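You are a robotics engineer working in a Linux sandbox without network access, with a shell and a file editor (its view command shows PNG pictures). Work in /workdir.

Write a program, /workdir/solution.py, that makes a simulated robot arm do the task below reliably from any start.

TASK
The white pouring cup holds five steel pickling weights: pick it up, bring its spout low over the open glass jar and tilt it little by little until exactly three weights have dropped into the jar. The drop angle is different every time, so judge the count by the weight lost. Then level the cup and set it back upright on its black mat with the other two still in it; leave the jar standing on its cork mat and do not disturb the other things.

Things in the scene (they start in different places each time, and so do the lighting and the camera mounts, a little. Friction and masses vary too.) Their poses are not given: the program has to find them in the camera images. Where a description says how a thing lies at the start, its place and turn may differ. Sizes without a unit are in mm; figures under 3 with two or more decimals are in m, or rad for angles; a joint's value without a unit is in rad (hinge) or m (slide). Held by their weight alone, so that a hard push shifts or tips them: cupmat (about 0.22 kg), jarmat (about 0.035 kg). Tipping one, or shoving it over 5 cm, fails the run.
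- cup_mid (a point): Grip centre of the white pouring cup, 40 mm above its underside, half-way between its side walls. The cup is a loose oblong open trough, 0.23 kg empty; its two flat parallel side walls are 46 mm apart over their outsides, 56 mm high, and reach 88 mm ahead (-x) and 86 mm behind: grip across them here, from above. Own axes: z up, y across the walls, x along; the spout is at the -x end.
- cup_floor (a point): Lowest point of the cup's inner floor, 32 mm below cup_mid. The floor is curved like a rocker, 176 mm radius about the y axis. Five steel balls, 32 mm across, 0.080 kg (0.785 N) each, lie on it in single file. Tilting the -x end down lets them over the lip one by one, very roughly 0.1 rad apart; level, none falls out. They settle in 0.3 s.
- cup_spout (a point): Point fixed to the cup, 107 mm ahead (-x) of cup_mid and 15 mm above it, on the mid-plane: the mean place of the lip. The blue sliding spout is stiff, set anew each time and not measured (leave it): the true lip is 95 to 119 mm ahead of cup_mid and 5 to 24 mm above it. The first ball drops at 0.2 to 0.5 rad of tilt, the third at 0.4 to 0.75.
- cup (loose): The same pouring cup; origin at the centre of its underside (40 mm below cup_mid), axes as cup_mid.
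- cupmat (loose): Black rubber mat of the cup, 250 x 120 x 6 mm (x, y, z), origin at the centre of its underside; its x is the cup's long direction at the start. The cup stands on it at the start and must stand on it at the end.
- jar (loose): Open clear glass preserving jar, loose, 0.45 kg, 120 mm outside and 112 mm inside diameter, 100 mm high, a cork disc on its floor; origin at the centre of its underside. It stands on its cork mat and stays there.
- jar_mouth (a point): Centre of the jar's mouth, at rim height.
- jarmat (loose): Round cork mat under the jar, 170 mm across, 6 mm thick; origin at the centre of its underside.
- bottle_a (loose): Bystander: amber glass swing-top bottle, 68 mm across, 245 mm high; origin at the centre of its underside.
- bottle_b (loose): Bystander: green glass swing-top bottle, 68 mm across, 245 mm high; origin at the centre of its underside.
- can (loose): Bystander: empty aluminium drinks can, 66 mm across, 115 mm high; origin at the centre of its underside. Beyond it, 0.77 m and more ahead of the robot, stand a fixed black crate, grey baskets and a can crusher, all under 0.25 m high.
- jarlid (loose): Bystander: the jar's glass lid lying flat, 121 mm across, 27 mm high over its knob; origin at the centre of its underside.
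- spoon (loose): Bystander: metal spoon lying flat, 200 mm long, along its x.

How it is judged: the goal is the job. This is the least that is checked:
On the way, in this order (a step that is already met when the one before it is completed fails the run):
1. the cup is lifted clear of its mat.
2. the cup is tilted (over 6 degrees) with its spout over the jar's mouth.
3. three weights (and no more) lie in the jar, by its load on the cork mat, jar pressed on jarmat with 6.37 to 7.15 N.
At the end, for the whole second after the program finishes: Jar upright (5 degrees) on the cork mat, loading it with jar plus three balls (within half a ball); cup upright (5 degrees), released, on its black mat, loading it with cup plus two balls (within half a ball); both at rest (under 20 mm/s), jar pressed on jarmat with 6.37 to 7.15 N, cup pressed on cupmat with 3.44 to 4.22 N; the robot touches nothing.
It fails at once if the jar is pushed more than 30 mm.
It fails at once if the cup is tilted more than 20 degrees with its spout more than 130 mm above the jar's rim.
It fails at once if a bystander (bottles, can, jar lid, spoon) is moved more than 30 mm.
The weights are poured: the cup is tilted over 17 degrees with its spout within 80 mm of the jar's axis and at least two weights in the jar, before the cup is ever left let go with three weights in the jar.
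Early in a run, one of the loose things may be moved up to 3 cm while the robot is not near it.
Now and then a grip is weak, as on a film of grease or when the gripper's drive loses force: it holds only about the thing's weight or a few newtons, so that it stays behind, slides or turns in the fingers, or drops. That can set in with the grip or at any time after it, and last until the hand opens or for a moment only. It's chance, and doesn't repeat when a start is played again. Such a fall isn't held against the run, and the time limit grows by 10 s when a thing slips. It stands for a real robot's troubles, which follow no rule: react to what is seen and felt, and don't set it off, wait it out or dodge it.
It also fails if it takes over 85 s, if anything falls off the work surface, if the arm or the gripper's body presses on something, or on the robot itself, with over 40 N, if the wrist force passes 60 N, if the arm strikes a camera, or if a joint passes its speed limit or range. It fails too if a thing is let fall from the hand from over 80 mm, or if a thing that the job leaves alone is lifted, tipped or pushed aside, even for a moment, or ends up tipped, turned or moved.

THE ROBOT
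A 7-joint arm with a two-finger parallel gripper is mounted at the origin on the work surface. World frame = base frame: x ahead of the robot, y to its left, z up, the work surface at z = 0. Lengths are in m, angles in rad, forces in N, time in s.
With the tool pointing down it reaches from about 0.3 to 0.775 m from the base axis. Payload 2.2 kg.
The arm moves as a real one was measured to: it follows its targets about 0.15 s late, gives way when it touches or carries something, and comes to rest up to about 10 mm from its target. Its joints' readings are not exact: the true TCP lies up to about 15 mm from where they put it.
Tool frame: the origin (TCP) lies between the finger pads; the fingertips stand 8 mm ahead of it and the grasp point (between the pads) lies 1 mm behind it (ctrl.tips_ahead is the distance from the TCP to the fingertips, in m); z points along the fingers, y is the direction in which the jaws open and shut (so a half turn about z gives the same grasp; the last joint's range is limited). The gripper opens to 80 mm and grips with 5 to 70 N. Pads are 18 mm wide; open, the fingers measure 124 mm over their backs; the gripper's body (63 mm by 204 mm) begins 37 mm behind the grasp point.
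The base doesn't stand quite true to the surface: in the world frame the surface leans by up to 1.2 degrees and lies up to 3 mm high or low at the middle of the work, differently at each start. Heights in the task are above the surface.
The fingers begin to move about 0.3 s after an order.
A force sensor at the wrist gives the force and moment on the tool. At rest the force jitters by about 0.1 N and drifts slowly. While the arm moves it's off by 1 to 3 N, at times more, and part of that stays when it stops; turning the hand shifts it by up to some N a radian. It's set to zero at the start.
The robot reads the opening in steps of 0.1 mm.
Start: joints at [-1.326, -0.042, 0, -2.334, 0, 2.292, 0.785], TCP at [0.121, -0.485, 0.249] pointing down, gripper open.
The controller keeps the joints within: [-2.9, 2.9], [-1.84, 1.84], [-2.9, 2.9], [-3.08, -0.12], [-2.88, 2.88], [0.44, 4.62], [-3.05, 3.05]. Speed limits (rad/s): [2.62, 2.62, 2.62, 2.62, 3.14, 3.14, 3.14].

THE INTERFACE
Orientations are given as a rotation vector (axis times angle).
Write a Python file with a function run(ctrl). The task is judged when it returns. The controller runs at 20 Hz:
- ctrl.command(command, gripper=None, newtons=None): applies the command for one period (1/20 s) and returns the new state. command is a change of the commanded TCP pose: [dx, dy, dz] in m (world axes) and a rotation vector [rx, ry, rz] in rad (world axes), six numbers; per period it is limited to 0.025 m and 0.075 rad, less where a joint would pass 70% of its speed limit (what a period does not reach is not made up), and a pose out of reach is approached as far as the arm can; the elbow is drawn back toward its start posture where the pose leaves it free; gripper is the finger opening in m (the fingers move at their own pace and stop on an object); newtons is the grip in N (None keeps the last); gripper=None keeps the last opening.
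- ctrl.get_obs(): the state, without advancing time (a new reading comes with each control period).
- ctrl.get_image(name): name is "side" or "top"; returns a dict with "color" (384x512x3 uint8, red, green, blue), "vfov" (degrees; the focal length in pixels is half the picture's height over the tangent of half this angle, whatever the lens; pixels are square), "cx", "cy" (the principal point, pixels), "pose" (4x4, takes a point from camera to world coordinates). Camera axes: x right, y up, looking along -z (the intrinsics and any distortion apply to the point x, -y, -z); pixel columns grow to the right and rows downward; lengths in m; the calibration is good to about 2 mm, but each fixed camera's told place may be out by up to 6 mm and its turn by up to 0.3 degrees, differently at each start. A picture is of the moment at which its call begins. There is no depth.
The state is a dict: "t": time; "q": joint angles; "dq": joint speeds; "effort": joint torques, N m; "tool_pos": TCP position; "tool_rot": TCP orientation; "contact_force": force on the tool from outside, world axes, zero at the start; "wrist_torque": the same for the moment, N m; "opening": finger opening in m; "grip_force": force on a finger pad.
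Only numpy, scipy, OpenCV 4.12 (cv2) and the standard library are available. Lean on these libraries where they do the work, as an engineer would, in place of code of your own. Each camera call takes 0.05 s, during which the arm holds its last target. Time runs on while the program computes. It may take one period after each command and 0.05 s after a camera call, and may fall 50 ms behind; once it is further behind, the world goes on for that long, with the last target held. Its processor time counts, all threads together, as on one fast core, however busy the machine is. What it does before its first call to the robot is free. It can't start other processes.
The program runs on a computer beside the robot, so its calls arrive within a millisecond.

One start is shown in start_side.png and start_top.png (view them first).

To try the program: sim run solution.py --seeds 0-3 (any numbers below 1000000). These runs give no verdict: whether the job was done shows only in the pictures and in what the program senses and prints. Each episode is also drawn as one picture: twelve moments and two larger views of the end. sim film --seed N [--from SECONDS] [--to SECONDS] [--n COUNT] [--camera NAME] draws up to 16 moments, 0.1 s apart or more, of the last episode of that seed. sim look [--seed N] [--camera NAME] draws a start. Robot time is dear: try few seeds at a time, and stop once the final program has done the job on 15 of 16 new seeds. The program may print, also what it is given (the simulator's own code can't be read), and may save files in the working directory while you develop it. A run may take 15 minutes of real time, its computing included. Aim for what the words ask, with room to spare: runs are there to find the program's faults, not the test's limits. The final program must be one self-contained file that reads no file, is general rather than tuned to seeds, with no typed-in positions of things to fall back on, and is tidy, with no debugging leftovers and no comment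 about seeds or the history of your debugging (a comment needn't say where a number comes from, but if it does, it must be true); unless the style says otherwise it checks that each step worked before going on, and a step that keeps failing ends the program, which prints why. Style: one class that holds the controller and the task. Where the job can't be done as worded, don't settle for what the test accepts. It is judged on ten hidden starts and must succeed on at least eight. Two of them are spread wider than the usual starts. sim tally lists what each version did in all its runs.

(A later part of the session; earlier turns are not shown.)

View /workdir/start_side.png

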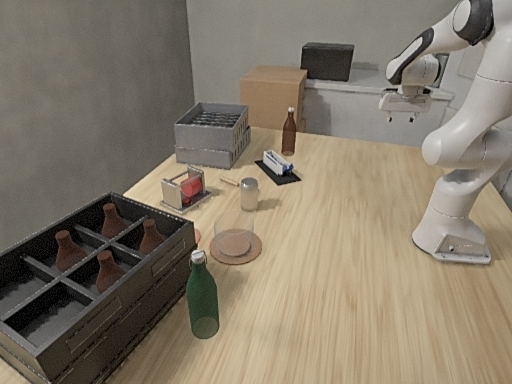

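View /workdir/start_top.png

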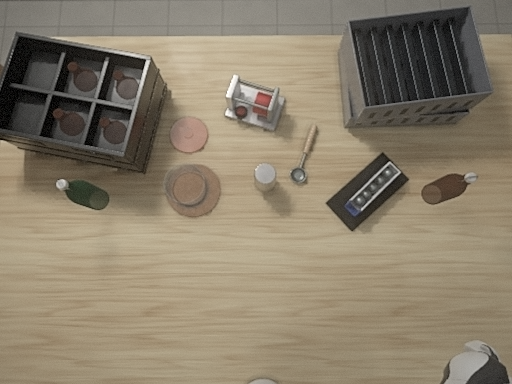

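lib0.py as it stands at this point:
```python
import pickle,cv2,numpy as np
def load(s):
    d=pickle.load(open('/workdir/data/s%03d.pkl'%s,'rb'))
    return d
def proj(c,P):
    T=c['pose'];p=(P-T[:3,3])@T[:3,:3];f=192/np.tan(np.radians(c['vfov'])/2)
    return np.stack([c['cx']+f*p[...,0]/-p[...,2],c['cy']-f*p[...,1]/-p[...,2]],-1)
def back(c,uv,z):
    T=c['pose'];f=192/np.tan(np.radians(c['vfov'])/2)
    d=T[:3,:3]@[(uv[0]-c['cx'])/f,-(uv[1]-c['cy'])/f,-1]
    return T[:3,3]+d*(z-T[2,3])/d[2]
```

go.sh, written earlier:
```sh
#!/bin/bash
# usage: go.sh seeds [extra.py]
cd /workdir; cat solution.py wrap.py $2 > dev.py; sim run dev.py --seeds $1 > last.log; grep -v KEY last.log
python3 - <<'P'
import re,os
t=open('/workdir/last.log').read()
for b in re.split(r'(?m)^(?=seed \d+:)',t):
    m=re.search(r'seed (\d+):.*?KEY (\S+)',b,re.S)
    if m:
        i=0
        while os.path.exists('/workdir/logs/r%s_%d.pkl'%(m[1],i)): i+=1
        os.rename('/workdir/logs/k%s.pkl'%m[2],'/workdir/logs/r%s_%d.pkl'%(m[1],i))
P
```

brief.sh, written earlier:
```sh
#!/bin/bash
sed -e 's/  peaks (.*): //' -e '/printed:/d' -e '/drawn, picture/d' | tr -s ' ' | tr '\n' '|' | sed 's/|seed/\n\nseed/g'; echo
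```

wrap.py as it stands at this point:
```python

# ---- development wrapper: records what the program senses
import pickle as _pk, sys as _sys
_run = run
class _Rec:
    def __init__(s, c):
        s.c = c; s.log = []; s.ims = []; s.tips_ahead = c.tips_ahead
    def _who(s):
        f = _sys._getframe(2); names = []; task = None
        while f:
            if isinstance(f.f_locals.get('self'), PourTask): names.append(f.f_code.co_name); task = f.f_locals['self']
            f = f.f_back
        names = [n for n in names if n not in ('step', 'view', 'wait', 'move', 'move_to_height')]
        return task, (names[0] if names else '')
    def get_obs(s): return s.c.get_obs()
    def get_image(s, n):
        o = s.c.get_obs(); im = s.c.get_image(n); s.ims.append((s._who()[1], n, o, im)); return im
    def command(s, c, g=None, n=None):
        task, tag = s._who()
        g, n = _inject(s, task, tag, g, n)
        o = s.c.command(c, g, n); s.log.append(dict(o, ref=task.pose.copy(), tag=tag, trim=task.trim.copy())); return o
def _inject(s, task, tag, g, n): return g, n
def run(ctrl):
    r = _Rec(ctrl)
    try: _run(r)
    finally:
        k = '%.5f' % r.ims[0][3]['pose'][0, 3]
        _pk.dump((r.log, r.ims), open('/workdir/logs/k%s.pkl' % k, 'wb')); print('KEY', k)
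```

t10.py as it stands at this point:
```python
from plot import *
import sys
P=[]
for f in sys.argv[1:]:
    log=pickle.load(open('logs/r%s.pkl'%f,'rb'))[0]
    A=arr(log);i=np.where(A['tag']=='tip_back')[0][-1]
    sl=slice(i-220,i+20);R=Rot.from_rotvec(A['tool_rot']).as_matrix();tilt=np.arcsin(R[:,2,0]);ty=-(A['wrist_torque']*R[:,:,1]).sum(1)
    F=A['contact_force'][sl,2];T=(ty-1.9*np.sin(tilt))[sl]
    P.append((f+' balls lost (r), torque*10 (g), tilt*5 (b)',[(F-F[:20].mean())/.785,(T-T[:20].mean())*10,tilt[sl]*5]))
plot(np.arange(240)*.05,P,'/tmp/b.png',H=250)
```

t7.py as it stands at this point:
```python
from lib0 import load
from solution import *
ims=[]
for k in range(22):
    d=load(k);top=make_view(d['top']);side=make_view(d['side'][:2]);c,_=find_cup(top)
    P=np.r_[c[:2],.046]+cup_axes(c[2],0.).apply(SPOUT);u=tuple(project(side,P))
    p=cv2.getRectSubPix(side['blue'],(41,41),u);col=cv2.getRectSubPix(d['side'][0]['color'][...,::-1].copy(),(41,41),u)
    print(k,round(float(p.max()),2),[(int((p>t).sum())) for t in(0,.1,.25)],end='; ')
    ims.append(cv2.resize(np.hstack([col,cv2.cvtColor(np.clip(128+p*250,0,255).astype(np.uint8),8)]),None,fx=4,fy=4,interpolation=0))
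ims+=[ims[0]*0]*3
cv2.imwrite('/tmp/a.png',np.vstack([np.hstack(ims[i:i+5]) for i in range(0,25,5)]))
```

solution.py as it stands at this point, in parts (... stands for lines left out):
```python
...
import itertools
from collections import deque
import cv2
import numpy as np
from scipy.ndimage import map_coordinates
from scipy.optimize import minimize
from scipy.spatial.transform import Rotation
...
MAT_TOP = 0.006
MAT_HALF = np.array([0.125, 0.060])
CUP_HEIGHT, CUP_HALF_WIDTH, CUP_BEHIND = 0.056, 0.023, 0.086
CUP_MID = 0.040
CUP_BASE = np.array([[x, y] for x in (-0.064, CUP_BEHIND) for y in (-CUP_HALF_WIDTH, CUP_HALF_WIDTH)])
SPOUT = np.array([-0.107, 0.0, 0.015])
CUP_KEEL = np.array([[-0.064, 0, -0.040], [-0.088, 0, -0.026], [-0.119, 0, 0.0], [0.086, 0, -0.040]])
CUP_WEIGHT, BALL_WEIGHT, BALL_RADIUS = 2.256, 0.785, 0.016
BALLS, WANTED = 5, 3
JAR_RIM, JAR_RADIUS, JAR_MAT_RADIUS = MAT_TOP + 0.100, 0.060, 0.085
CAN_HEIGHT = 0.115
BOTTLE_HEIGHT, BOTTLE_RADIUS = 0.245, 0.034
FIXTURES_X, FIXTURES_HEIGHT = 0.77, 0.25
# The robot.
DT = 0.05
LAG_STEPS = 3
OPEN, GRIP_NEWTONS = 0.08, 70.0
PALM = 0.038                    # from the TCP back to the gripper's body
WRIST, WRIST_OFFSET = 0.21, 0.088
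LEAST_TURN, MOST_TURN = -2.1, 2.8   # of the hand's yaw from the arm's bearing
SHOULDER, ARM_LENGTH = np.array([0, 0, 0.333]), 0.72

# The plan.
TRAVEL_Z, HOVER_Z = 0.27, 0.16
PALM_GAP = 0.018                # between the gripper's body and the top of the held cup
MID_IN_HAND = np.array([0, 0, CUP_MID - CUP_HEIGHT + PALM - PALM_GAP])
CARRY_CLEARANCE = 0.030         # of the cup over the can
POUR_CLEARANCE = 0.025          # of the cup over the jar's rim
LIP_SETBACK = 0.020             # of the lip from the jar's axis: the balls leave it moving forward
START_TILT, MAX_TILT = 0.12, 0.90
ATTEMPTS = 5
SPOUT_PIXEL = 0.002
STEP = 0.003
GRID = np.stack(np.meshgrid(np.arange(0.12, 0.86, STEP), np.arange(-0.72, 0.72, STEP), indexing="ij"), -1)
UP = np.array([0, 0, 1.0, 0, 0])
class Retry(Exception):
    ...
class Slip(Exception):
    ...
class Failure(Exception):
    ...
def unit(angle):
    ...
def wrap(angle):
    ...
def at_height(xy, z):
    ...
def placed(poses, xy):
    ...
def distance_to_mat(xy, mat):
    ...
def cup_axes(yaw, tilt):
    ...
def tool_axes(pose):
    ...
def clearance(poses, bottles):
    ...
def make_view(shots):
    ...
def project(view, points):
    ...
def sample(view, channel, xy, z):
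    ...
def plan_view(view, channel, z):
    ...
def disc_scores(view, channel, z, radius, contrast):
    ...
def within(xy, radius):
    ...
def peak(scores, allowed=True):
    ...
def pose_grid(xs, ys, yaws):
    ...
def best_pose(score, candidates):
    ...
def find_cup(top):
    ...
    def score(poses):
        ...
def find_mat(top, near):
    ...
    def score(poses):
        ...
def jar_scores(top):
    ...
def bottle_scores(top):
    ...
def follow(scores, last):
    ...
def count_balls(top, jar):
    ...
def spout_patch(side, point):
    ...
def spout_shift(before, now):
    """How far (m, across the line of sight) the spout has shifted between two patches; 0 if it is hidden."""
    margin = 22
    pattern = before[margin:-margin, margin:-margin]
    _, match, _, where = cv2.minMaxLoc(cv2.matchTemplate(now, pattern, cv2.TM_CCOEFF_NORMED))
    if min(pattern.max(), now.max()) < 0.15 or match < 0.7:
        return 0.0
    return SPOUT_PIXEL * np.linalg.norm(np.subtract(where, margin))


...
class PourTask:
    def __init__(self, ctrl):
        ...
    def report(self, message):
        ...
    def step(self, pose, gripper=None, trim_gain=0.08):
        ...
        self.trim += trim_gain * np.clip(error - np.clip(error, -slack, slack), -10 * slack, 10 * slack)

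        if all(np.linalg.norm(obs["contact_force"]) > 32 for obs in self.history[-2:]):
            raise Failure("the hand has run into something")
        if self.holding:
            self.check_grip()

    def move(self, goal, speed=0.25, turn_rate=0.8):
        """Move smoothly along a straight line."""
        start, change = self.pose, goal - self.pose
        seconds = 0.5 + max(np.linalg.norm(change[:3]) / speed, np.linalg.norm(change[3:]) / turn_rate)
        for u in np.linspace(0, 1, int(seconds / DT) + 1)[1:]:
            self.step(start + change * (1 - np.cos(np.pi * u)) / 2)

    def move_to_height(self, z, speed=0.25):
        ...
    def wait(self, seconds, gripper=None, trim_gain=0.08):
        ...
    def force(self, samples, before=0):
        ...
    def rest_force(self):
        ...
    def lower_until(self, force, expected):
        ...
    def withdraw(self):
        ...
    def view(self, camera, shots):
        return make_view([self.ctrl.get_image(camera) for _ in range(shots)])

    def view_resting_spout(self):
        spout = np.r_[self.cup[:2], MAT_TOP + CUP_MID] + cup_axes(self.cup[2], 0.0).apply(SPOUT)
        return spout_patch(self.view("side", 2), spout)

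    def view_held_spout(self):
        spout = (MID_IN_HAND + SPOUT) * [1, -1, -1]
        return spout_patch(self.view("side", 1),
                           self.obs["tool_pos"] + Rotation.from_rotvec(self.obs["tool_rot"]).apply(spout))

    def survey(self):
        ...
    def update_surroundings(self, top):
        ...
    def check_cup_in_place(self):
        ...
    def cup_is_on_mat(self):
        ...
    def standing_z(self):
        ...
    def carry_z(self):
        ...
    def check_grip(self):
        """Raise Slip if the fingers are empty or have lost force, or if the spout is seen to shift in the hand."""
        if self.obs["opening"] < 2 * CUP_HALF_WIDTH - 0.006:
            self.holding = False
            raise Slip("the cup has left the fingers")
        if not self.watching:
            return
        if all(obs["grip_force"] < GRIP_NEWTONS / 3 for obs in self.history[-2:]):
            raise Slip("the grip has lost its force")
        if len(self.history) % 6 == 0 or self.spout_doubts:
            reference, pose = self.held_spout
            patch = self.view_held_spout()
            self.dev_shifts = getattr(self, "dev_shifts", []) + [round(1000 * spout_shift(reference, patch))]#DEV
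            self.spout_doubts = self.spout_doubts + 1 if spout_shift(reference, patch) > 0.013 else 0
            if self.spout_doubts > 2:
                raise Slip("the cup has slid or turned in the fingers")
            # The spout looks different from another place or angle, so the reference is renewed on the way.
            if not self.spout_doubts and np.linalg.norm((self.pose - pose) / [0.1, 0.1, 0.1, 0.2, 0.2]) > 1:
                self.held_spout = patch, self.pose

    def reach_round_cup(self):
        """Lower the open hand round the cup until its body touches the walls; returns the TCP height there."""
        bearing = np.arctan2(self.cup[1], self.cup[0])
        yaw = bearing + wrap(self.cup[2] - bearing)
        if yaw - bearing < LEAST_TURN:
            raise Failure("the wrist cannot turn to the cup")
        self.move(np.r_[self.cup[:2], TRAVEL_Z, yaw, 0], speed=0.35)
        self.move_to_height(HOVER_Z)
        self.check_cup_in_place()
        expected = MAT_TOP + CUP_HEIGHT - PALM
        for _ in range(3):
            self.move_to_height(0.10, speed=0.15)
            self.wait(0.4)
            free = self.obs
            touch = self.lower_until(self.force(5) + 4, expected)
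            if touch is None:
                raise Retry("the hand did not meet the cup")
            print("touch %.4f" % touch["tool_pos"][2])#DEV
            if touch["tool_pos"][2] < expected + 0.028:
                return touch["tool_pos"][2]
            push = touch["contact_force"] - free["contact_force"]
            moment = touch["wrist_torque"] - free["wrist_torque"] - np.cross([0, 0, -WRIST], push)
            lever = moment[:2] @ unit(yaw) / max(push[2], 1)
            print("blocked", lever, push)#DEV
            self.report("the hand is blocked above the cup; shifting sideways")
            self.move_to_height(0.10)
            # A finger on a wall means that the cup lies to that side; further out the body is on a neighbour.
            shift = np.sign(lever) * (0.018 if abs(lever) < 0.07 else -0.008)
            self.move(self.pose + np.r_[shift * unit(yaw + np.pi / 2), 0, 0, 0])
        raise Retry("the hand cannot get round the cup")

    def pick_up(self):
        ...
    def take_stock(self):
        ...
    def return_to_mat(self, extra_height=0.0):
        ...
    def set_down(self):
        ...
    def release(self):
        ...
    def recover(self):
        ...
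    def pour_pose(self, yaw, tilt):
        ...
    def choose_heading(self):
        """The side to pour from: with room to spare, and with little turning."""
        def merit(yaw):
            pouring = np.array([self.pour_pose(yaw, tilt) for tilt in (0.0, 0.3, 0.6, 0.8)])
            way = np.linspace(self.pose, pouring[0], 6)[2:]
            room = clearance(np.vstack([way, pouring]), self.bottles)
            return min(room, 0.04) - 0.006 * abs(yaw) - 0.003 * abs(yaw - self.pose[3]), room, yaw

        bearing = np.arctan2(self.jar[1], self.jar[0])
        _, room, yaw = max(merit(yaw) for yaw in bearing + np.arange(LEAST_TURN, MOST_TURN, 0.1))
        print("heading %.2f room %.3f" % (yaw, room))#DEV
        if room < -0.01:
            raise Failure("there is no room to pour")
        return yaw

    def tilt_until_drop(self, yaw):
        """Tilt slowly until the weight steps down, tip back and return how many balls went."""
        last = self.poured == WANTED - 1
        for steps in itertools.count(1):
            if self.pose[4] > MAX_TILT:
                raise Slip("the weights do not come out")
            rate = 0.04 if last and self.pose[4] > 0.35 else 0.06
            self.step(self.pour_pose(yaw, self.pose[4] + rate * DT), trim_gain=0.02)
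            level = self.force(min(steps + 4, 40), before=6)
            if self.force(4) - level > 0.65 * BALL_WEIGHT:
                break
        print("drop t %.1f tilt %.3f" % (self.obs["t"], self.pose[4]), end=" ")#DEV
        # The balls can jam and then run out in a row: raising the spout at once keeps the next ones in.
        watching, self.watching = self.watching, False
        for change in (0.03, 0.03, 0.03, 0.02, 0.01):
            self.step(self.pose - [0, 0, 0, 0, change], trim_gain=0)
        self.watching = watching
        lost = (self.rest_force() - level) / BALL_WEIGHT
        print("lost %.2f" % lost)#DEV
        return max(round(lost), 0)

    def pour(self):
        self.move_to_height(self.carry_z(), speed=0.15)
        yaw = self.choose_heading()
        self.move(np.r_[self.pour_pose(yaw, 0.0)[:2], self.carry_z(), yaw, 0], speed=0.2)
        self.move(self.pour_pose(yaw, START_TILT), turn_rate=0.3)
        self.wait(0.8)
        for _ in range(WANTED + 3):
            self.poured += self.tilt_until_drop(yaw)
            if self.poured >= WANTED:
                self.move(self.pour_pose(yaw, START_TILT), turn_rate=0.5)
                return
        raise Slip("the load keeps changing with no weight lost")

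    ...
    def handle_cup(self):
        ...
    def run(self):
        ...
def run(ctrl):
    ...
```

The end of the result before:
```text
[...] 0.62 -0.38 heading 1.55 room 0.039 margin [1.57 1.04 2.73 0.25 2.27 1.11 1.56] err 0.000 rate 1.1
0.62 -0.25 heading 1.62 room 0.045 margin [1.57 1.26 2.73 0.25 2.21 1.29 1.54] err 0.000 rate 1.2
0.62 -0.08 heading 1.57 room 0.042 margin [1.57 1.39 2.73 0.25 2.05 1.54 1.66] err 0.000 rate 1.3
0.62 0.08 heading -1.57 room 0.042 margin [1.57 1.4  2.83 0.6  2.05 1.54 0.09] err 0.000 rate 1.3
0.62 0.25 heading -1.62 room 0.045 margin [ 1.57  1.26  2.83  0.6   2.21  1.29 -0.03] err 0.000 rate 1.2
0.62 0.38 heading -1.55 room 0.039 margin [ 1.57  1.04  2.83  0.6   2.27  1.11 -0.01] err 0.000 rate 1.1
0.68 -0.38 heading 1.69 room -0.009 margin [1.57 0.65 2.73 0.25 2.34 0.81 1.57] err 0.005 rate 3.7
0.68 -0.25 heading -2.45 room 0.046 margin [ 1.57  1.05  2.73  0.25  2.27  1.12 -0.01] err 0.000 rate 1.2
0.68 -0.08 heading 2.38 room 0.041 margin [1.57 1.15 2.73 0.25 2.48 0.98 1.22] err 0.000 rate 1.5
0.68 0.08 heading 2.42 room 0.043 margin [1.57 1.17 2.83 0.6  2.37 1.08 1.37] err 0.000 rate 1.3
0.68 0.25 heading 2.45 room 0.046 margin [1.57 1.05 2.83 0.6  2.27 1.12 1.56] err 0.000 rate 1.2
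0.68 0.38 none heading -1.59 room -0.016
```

```bash
cd /workdir; python3 - <<'E'
s=open('solution.py').read()
s=s.replace('''        """The side to pour from: with room to spare, and with little turning."""
        def merit(yaw):''','''        """The side to pour from: with room to spare, with little turning, and not straight toward the base,
        where tilting would line the hand up with the forearm."""
        bearing = np.arctan2(self.jar[1], self.jar[0])

        def merit(yaw):''')
s=s.replace('''            return min(room, 0.04) - 0.006 * abs(yaw) - 0.003 * abs(yaw - self.pose[3]), room, yaw

        bearing = np.arctan2(self.jar[1], self.jar[0])
        _, room, yaw = max(merit(yaw) for yaw in bearing + np.arange(LEAST_TURN, MOST_TURN, 0.1))''','''            turning = 0.006 * abs(yaw) + 0.003 * abs(yaw - self.pose[3])
            return min(room, 0.04) - turning - 0.03 * max(0.9 - abs(yaw - bearing), 0), room, yaw

        _, room, yaw = max(merit(yaw) for yaw in bearing + np.arange(LEAST_TURN + 0.2, MOST_TURN, 0.1))''')
s=s.replace('''    def tilt_until_drop(self, yaw):''','''    def tilt_until_drop(self):''')
s=s.replace('''            self.step(self.pour_pose(yaw, self.pose[4] + rate * DT), trim_gain=0.02)''','''            swing = 0.08 if self.obs["q"][6] > LAST_JOINT_STOP else 0.0
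            self.step(self.pour_pose(self.pose[3] + swing * DT, self.pose[4] + rate * DT), trim_gain=0.02)''')
s=s.replace("self.tilt_until_drop(yaw)","self.tilt_until_drop()").replace("self.move(self.pour_pose(yaw, START_TILT), turn_rate=0.5)","self.move(self.pour_pose(self.pose[3], START_TILT), turn_rate=0.5)")
s=s.replace("SHOULDER, ARM_LENGTH =","LAST_JOINT_STOP = 2.85          # beyond this the pour swings round the jar to spare the last joint\nSHOULDER, ARM_LENGTH =")
s=s.replace('''    def move(self, goal, speed=0.25, turn_rate=0.8):
        """Move smoothly along a straight line."""''','''    def move(self, goal, speed=0.25, turn_rate=0.8, bow=0.0):
        """Move smoothly along a straight line, or along one bowed forward by bow."""''')
s=s.replace('''        for u in np.linspace(0, 1, int(seconds / DT) + 1)[1:]:
            self.step(start + change * (1 - np.cos(np.pi * u)) / 2)''','''        for u in (1 - np.cos(np.linspace(0, np.pi, int(seconds / DT) + 1)[1:])) / 2:
            self.step(start + change * u + [bow * np.sin(np.pi * u), 0, 0, 0, 0])''')
s=s.replace('''        self.move(np.r_[self.cup[:2], TRAVEL_Z, yaw, 0], speed=0.35)''','''        near_base = max(0.38 - np.linalg.norm(self.pose[:2] + self.cup[:2]) / 2, 0)
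        self.move(np.r_[self.cup[:2], TRAVEL_Z, yaw, 0], speed=0.35, bow=near_base)''')
open('solution.py','w').write(s)
E
python3 ik.py | tail -30 | cut -c1-110; ./go.sh 16-19 | ./brief.sh
```

```text
0.36 -0.25 heading 0.29 room 0.166 margin [1.57 1.39 2.73 0.25 1.4  1.85 1.75] err 0.000 rate 2.6
0.36 -0.08 heading 0.68 room 0.177 margin [1.57 1.39 2.73 0.25 1.34 1.82 1.7 ] err 0.000 rate 2.7
0.36 0.08 heading -0.68 room 0.177 margin [1.57 1.61 2.83 0.38 1.34 1.82 0.13] err 0.000 rate 2.7
0.36 0.25 heading -0.29 room 0.166 margin [1.57 1.61 2.83 0.58 1.4  1.85 0.18] err 0.000 rate 2.6
0.36 0.38 heading -0.09 room 0.070 margin [1.57 1.45 2.83 0.6  1.52 1.85 0.29] err 0.000 rate 2.4
0.45 -0.38 heading 0.30 room 0.046 margin [1.57 1.31 2.73 0.25 1.68 1.83 1.86] err 0.000 rate 2.0
0.45 -0.25 heading 0.39 room 0.107 margin [1.57 1.39 2.73 0.25 1.51 1.85 1.85] err 0.000 rate 2.4
0.45 -0.08 heading 0.72 room 0.140 margin [1.57 1.39 2.73 0.25 1.43 1.85 1.77] err 0.000 rate 2.5
0.45 0.08 heading -0.72 room 0.140 margin [1.57 1.61 2.83 0.6  1.43 1.85 0.2 ] err 0.000 rate 2.5
0.45 0.25 heading -0.39 room 0.107 margin [1.57 1.48 2.83 0.6  1.51 1.85 0.28] err 0.000 rate 2.4
0.45 0.38 heading -0.30 room 0.046 margin [1.57 1.31 2.83 0.6  1.68 1.83 0.36] err 0.000 rate 2.0
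0.55 -0.38 heading 0.80 room 0.044 margin [1.57 1.2  2.73 0.25 1.95 1.72 1.86] err 0.000 rate 1.4
0.55 -0.25 heading 0.77 room 0.043 margin [1.57 1.32 2.73 0.25 1.8  1.84 1.86] err 0.000 rate 1.7
0.55 -0.08 heading 0.76 room 0.042 margin [1.57 1.37 2.73 0.25 1.58 1.85 1.86] err 0.000 rate 2.3
0.55 0.08 heading -0.76 room 0.042 margin [1.57 1.37 2.82 0.6  1.58 1.85 0.34] err 0.000 rate 2.3
0.55 0.25 heading -0.77 room 0.043 margin [1.57 1.32 2.83 0.6  1.8  1.84 0.3 ] err 0.000 rate 1.7
0.55 0.38 heading -0.80 room 0.044 margin [1.57 1.2  2.83 0.6  1.95 1.72 0.3 ] err 0.000 rate 1.4
0.62 -0.38 heading 1.55 room 0.039 margin [1.57 1.04 2.73 0.25 2.27 1.11 1.56] err 0.000 rate 1.1
0.62 -0.25 heading 1.62 room 0.045 margin [1.57 1.26 2.73 0.25 2.21 1.29 1.54] err 0.000 rate 1.2
0.62 -0.08 heading 1.57 room 0.042 margin [1.57 1.39 2.73 0.25 2.05 1.54 1.66] err 0.000 rate 1.3
0.62 0.08 heading -1.57 room 0.042 margin [1.57 1.4  2.83 0.6  2.05 1.54 0.09] err 0.000 rate 1.3
0.62 0.25 heading 1.98 room 0.049 margin [1.57 1.27 2.83 0.6  2.03 1.57 1.76] err 0.000 rate 1.3
0.62 0.38 heading -1.35 room 0.016 margin [1.57 1.07 2.83 0.6  2.19 1.26 0.11] err 0.000 rate 1.1
0.68 -0.38 heading 1.69 room -0.009 margin [1.57 0.65 2.73 0.25 2.34 0.81 1.57] err 0.005 rate 3.7
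0.68 -0.25 heading -2.25 room 0.031 margin [1.57 1.08 2.73 0.25 2.19 1.26 0.11] err 0.000 rate 1.2
0.68 -0.08 heading 2.38 room 0.041 margin [1.57 1.15 2.73 0.25 2.48 0.98 1.22] err 0.000 rate 1.5
0.68 0.08 heading 2.42 room 0.043 margin [1.57 1.17 2.83 0.6  2.37 1.08 1.37] err 0.000 rate 1.3
0.68 0.25 heading 2.45 room 0.046 margin [1.57 1.05 2.83 0.6  2.27 1.12 1.56] err 0.000 rate 1.2
0.68 0.38 none heading 1.81 room -0.025

seed 16: stopped at 55.13 s: the program stopped with an error, or used up its computing time (55.13 s, 0.72 s of it while the program computed)|{'wrist_N': 7.2, 'joint_speed': 0.4}| Traceback (most recent call last):| File "/workdir/dev.py", line 675, in run| ~~~~~~~~^^^^^^^^^^^^^^^^^^^^^^^^^^^^^^^^^^^^^^^^^^^^^^^^^^^^^^^^^| OSError: [Errno 27] File too large| survey [ 0.63 -0.296 -0.024] 0.84 [ 0.622 -0.29 0.046] 0.91 [0.531 0.207]| touch 0.0374| glints [0.05]| stock t 12.3 0 0 0.11 [0.531 0.207]| heading -0.63 room 0.041| drop t 26.6 tilt 0.498 lost 1.11| drop t 32.0 tilt 0.579 lost 0.93| drop t 38.5 tilt 0.635 lost 0.98| glints [0.52, 0.49, 0.37, 0.03]| stock t 46.4 3 3 3.30 [0.531 0.207]| down -0.0043 shifts 58| glints [0.53, 0.51, 0.4, 0.04]| survey [ 0.614 -0.288 0.051] 0.75 [ 0.622 -0.291 0.043] 0.92 [0.531 0.207]| 54.6 s: done: 3 weights are in the jar and the cup stands on its mat

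seed 17: stopped at 55.67 s: the program stopped with an error, or used up its computing time (55.67 s, 0.72 s of it while the program computed)|{'wrist_N': 7.15, 'joint_speed': 0.36}| Traceback (most recent call last):| File "/workdir/dev.py", line 675, in run| ~~~~~~~~^^^^^^^^^^^^^^^^^^^^^^^^^^^^^^^^^^^^^^^^^^^^^^^^^^^^^^^^^| OSError: [Errno 27] File too large| survey [ 0.613 0.199 -0.447] 0.8 [ 0.614 0.204 -0.453] 0.75 [ 0.558 -0.195]| touch 0.0352| glints [0.03]| stock t 13.2 0 0 0.25 [ 0.558 -0.195]| heading -1.24 room 0.066| drop t 26.7 tilt 0.435 lost 1.00| drop t 32.1 tilt 0.519 lost 1.00| drop t 38.6 tilt 0.573 lost 1.07| glints [0.61, 0.46, 0.44, 0.04]| stock t 46.9 3 3 3.38 [ 0.558 -0.195]| down -0.0043 shifts 53| glints [0.62, 0.5, 0.47, 0.05]| survey [ 0.61 0.207 -0.468] 0.67 [ 0.614 0.204 -0.452] 0.75 [ 0.558 -0.195]| 55.2 s: done: 3 weights are in the jar and the cup stands on its mat

seed 18: stopped at 53.21 s: the program stopped with an error, or used up its computing time (53.21 s, 0.61 s of it while the program computed)|{'wrist_N': 6.99, 'joint_speed': 0.36}| Traceback (most recent call last):| File "/workdir/dev.py", line 675, in run| ~~~~~~~~^^^^^^^^^^^^^^^^^^^^^^^^^^^^^^^^^^^^^^^^^^^^^^^^^^^^^^^^^| OSError: [Errno 27] File too large| survey [ 0.557 -0.184 0.063] 0.69 [ 0.567 -0.181 -0.015] 0.93 [0.405 0.237]| touch 0.0312| glints [0.03]| stock t 12.7 0 0 -0.02 [0.405 0.237]| heading -0.37 room 0.127| drop t 25.9 tilt 0.474 lost 0.92| drop t 30.9 tilt 0.543 lost 1.04| drop t 37.4 tilt 0.593 lost 0.81| glints [0.54, 0.5, 0.47, 0.03]| stock t 44.8 3 3 2.98 [0.405 0.237]| down -0.0009 shifts 12| glints [0.54, 0.52, 0.48, 0.04]| survey [ 0.56 -0.169 -0.024] 0.74 [ 0.566 -0.18 -0.014] 0.95 [0.405 0.237]| 52.7 s: done: 3 weights are in the jar and the cup stands on its mat

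seed 19: ran (48.91 s, 0.76 s of it while the program computed)|{'wrist_N': 7.15, 'joint_speed': 0.3}| survey [ 0.584 -0.233 -0.61 ] 0.89 [ 0.574 -0.235 -0.591] 0.86 [0.603 0.336]| touch 0.0283| glints [0.04]| stock t 12.6 0 0 0.16 [0.603 0.336]| heading -1.39 room 0.038| drop t 25.1 tilt 0.411 lost 1.20| drop t 31.3 tilt 0.540 lost 2.26| glints [0.54, 0.48, 0.47, 0.05]| stock t 39.1 3 3 3.43 [0.603 0.336]| down -0.0025 shifts 45| glints [0.57, 0.48, 0.47, 0.04]| survey [ 0.575 -0.223 -0.589] 0.81 [ 0.573 -0.235 -0.591] 0.89 [0.603 0.336]| 47.1 s: done: 3 weights are in the jar and the cup stands on its mat|4 run|
```

```bash
cd /workdir; rm -f logs/k*.pkl; python3 - <<'E'
w=open('wrap.py').read()
w=w.replace("s.ims.append((s._who()[1], n, o, im))","s.ims.append((s._who()[1], n, o, _small(im, o, s._who()[1])))")
w=w.replace("def _inject","""def _small(im, o, tag):
    if tag != 'view_held_spout': return im
    T = im['pose']; p = (o['tool_pos'] - T[:3, 3]) @ T[:3, :3]; f = 192 / np.tan(np.radians(im['vfov']) / 2)
    u = int(np.clip(im['cx'] - f * p[0] / p[2] - 80, 0, 352)); v = int(np.clip(im['cy'] + f * p[1] / p[2] - 80, 0, 224))
    return dict(im, color=im['color'][v:v + 160, u:u + 160].copy(), cx=im['cx'] - u, cy=im['cy'] - v, vfov=np.degrees(2 * np.arctan(80 / f)))
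def _inject""")
open('wrap.py','w').write(w)
E
cat > t11.py <<'E'
import pickle,sys
from solution import *
def series(f):
    log,ims=pickle.load(open('logs/r%s.pkl'%f,'rb'));out=[]
    for tag,n,o,im in ims:
        if tag!='view_held_spout':continue
        R=Rotation.from_rotvec(o['tool_rot']);P=o['tool_pos']+R.apply((MID_IN_HAND+SPOUT)*[1,-1,-1]);v=make_view([im])
        M=R.as_matrix();pose=np.r_[o['tool_pos'],np.arctan2(M[1,0],M[0,0]),np.arcsin(M[2,0])]
        c=cv2.getRectSubPix(im['color'][...,::-1].copy(),(49,49),tuple(project(v,P)))
        out.append((o['t'],pose,spout_patch(v,P),c,v,P))
    return out
if __name__=='__main__':
    S=series(sys.argv[1]);ref=S[0];T=[]
    for s in S:
        d=spout_shift(ref[2],s[2])
        if d<.013 and np.linalg.norm((s[1]-ref[1])/[.1,.1,.1,.2,.2])>1: ref=s
        t=np.hstack([cv2.resize(s[3],(81,81)),cv2.cvtColor((s[2]/s[2].max().clip(.05)*255).astype(np.uint8),8)]);cv2.putText(t,'%.1f %d'%(s[0],d*1e3),(83,10),0,.35,(0,0,255) if d>.013 else (0,255,0));T.append(t)
    T+=[T[0]*0]*(-len(T)%10)
    cv2.imwrite('/tmp/a.png',np.vstack([np.hstack(T[i:i+10]) for i in range(0,len(T),10)]))
E
python3 t11.py 19_0
```

View /tmp/a.png

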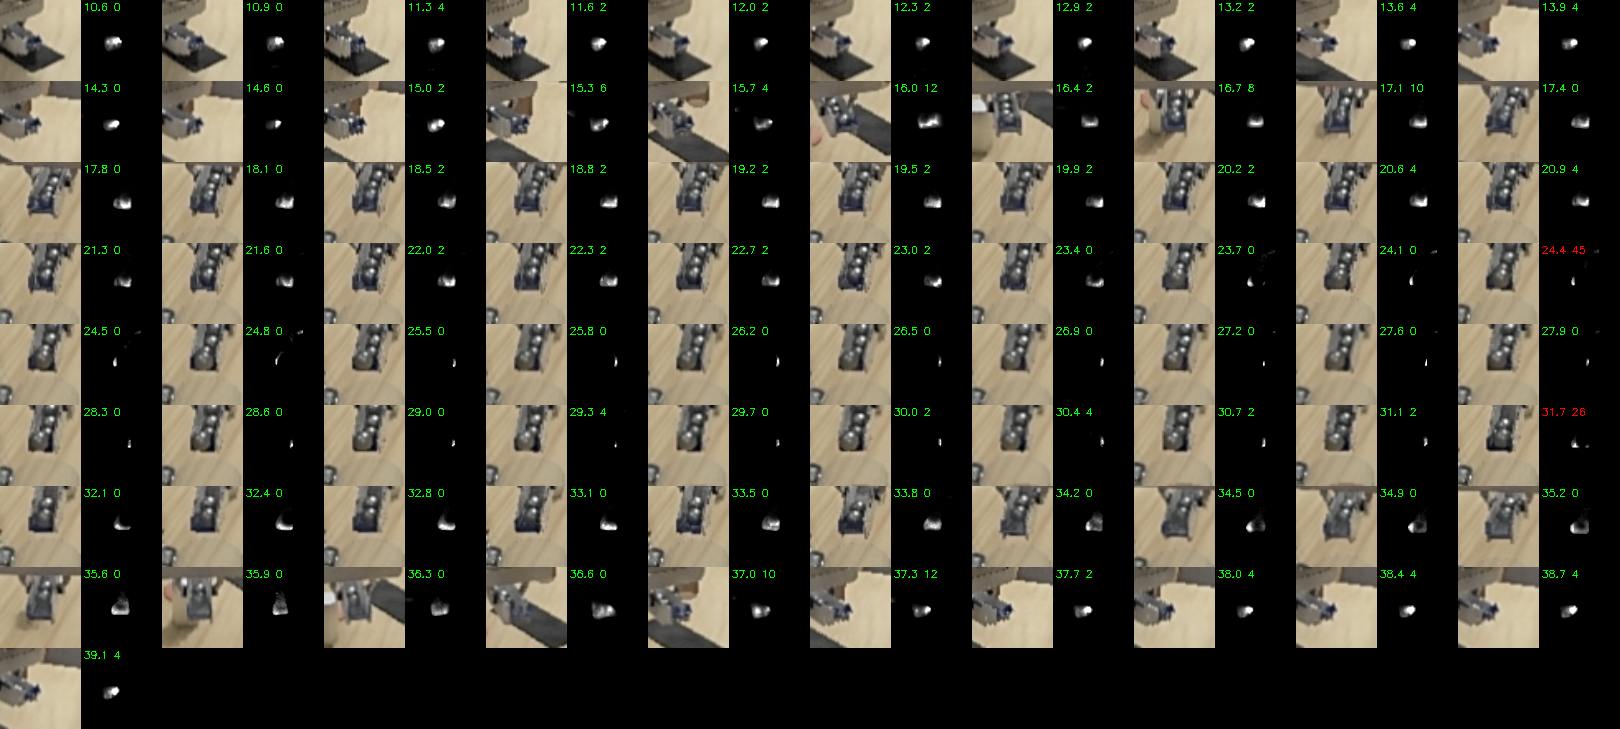

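```bash
cd /workdir; python3 - <<'E'
s=open('solution.py').read()
s=s.replace('''    _, match, _, where = cv2.minMaxLoc(cv2.matchTemplate(now, pattern, cv2.TM_CCOEFF_NORMED))
    if min(pattern.max(), now.max()) < 0.15 or match < 0.7:
        return 0.0
    return SPOUT_PIXEL * np.linalg.norm(np.subtract(where, margin))
''','''    _, match, _, (u, v) = cv2.minMaxLoc(cv2.matchTemplate(now, pattern, cv2.TM_CCOEFF_NORMED))
    less, more = sorted([pattern.sum(), now[v:v + len(pattern), u:u + len(pattern)].sum()])
    if match < 0.7 or less < max(6, more / 2):
        return 0.0
    return SPOUT_PIXEL * np.hypot(u - margin, v - margin)
''')
s=s.replace('''            self.spout_doubts = self.spout_doubts + 1 if spout_shift(reference, patch) > 0.013 else 0
''','''            shifted = spout_shift(reference, patch) > 0.013 + 0.03 * abs(self.pose[3] - pose[3])
            self.spout_doubts = self.spout_doubts + 1 if shifted else 0
''')
open('solution.py','w').write(s)
E
cat > t12.py <<'E'
from lib0 import load
from solution import *
from t11 import series
for k in range(22):
    d=load(k);c,_=find_cup(make_view(d['top']));a=make_view(d['side'][:2]);b=make_view(d['side'][2:])
    P=np.r_[c[:2],.046]+cup_axes(c[2],0.).apply(SPOUT);r=spout_patch(a,P)
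    print(k,'mass %.0f'%r[22:-22,22:-22].sum(),[round(1e3*spout_shift(r,spout_patch(b,P+d))) for d in([0,0,0],[.03,0,0],[-.03,0,0],[0,.03,0],[0,-.02,0])],end=' | ')
S=series('19_0');ref=S[0];o=[]
for s in S:
    d=spout_shift(ref[2],s[2]);o.append(round(d*1e3))
    if np.linalg.norm((s[1]-ref[1])/[.1,.1,.1,.2,.2])>1: ref=s
print(o)
E
python3 t12.py
cat > inj1.py <<'E'
# dev-only fault injection, chosen per start by the camera's told place
def _inject(s, task, tag, g, n):
    st = s.__dict__.setdefault('st', dict(t0=None, over=False, aim=False))
    mode = MODES[round(float(s.ims[0][3]['pose'][0, 3]), 4)]
    t = task.obs['t']
    if mode[0] == 'aim':
        if not st['aim']:
            st['aim'] = True
        return g, n
    if task.holding and st['t0'] is None: st['t0'] = t
    if st['t0'] is None or st['over']: return g, n
    if g == OPEN: st['over'] = True; return g, n
    dt = t - st['t0'] - mode[1]
    if dt < 0: return g, n
    if mode[0] == 'weak': return 0.0, 5.0
    if mode[0] == 'drop':
        if dt < 0.2: return 0.052, 5.0
        st['over'] = True; return 0.0, 70.0
_old = PourTask.survey
def _survey(self):
    first = self.jar is None
    _old(self)
    mode = MODES[round(float(self.ctrl.ims[0][3]['pose'][0, 3]), 4)]
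    if first and mode[0] == 'aim': self.cup[:2] += mode[1] * unit(self.cup[2] + np.pi / 2)
PourTask.survey = _survey
E
cat > mk.py <<'E'
import sys
from lib0 import load
m={round(float(load(int(a.split(':')[0]))['top'][0]['pose'][0,3]),4):(a.split(':')[1],float(a.split(':')[2])) for a in sys.argv[1:]}
open('inj.py','w').write(open('inj1.py').read()+'MODES=%r\n'%m)
E
python3 mk.py 0:aim:0.026 1:weak:0.0 2:drop:4.5 3:weak:12; ./go.sh 0-3 inj.py | ./brief.sh
```

```text
0 mass 102 [0, 31, 31, 23, 15] | 1 mass 85 [0, 32, 32, 15, 8] | 2 mass 157 [0, 31, 31, 22, 15] | 3 mass 105 [0, 30, 30, 15, 11] | 4 mass 60 [0, 31, 31, 22, 15] | 5 mass 108 [0, 30, 30, 17, 11] | 6 mass 94 [0, 31, 31, 21, 13] | 7 mass 23 [0, 30, 30, 17, 11] | 8 mass 18 [0, 31, 31, 20, 15] | 9 mass 43 [0, 31, 31, 15, 11] | 10 mass 70 [0, 31, 31, 21, 15] | 11 mass 16 [0, 31, 31, 21, 15] | 12 mass 43 [0, 30, 30, 15, 9] | 13 mass 125 [0, 31, 0, 17, 11] | 14 mass 107 [0, 32, 32, 14, 10] | 15 mass 50 [0, 30, 30, 15, 11] | 16 mass 48 [0, 30, 30, 0, 9] | 17 mass 105 [0, 31, 31, 22, 15] | 18 mass 63 [0, 30, 30, 15, 11] | 19 mass 26 [0, 30, 30, 15, 11] | 20 mass 34 [0, 32, 32, 15, 10] | 21 mass 109 [0, 31, 31, 22, 13] | [0, 0, 4, 3, 3, 3, 3, 3, 4, 4, 0, 0, 2, 6, 4, 13, 0, 8, 10, 0, 0, 0, 2, 2, 2, 2, 3, 3, 4, 4, 0, 0, 2, 2, 2, 2, 0, 0, 0, 0, 0, 0, 0, 0, 0, 0, 0, 0, 0, 0, 0, 0, 0, 0, 0, 0, 0, 0, 0, 0, 0, 0, 0, 0, 0, 0, 0, 3, 3, 6, 7, 8, 6, 0, 10, 12, 2, 4, 4, 4, 4]
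seed 0: ran (53.59 s, 1.04 s of it while the program computed)|{'wrist_N': 6.98, 'joint_speed': 0.35}| survey [ 0.523 0.285 -0.229] 0.86 [ 0.512 0.281 -0.3 ] 0.87 [ 0.51 -0.132]| 4.4 s: the cup has been moved| glints [0.03]| survey [ 0.523 0.285 -0.229] 0.86 [ 0.512 0.281 -0.301] 0.87 [ 0.51 -0.132]| touch 0.0364| glints [0.04]| stock t 18.8 0 0 0.04 [ 0.51 -0.132]| heading 0.65 room 0.071| drop t 30.4 tilt 0.396 lost 1.17| drop t 36.6 tilt 0.522 lost 1.90| glints [0.58, 0.42, 0.41, 0.03]| stock t 43.8 3 3 3.21 [ 0.51 -0.132]| down -0.0043 shifts 6| glints [0.5, 0.49, 0.43, 0.04]| survey [ 0.509 0.285 -0.316] 0.72 [ 0.513 0.281 -0.299] 0.86 [ 0.51 -0.132]| 51.8 s: done: 3 weights are in the jar and the cup stands on its mat

seed 1: ran (73.26 s, 1.01 s of it while the program computed)|{'wrist_N': 7.18, 'joint_speed': 0.44}| survey [ 0.49 -0.309 0.392] 0.72 [ 0.499 -0.309 0.427] 0.88 [0.612 0.324]| touch 0.0781| blocked 0.13244501739207487 [ 0.33424784 -0.72533767 0.66184179]| 6.1 s: the hand is blocked above the cup; shifting sideways| touch 0.0330| 13.7 s: the grip has lost its force| down -0.0043 shifts 0| glints [0.04]| survey [ 0.488 -0.306 0.379] 0.72 [ 0.499 -0.309 0.428] 0.89 [0.612 0.324]| touch 0.0792| blocked -0.03912660741637498 [-4.24612224 0.74839002 10.5659181 ]| 23.6 s: the hand is blocked above the cup; shifting sideways| touch 0.0329| glints [0.04]| stock t 33.2 0 0 0.15 [0.612 0.324]| heading -1.41 room 0.031| drop t 48.3 tilt 0.522 lost 1.19| drop t 54.9 tilt 0.666 lost 1.97| glints [0.47, 0.45, 0.3, 0.05]| stock t 63.4 3 3 3.13 [0.612 0.324]| down -0.0041 shifts 28| glints [0.47, 0.46, 0.3, 0.04]| survey [ 0.491 -0.294 0.427] 0.62 [ 0.499 -0.309 0.427] 0.89 [0.612 0.324]| 71.5 s: done: 3 weights are in the jar and the cup stands on its mat

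seed 2: ran (67.14 s, 0.99 s of it while the program computed)|{'wrist_N': 7.19, 'joint_speed': 0.36}| survey [ 0.56 0.191 -0.335] 0.83 [ 0.556 0.191 -0.319] 0.93 [ 0.507 -0.06 ]| touch 0.0321| 11.3 s: the grip has lost its force| down -0.0044 shifts 0| glints [0.05]| survey [ 0.561 0.193 -0.348] 0.85 [ 0.556 0.191 -0.325] 0.93 [ 0.507 -0.06 ]| touch 0.0325| glints [0.04]| stock t 27.8 0 0 -0.11 [ 0.507 -0.06 ]| heading 0.78 room 0.086| drop t 41.6 tilt 0.528 lost 2.35| drop t 50.2 tilt 0.654 lost 1.11| glints [0.62, 0.5, 0.44, 0.04]| stock t 57.2 3 3 2.52 [ 0.507 -0.06 ]| down -0.0036 shifts 6| glints [0.62, 0.59, 0.53, 0.04]| survey [ 0.553 0.193 -0.338] 0.82 [ 0.556 0.191 -0.325] 0.94 [ 0.507 -0.06 ]| 65.4 s: done: 3 weights are in the jar and the cup stands on its mat

seed 3: ran (65.74 s, 0.94 s of it while the program computed)|{'wrist_N': 7.16, 'joint_speed': 0.32}| survey [ 0.571 -0.158 -0.013] 0.7 [ 0.58 -0.156 0.007] 0.85 [0.489 0.204]| touch 0.0265| 10.8 s: the grip has lost its force| down -0.0079 shifts 0| glints [0.05]| survey [ 0.571 -0.158 -0.02 ] 0.69 [ 0.58 -0.156 0.006] 0.85 [0.489 0.204]| touch 0.0265| glints [0.05]| stock t 28.6 0 0 0.01 [0.489 0.204]| heading -0.50 room 0.077| drop t 42.2 tilt 0.513 lost 1.12| drop t 48.6 tilt 0.645 lost 2.07| glints [0.57, 0.51, 0.43, 0.05]| stock t 55.8 3 3 3.39 [0.489 0.204]| down -0.0039 shifts 29| glints [0.56, 0.49, 0.45, 0.06]| survey [ 0.573 -0.153 0.001] 0.65 [ 0.58 -0.156 0.005] 0.85 [0.489 0.204]| 64.0 s: done: 3 weights are in the jar and the cup stands on its mat|4 run|
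```

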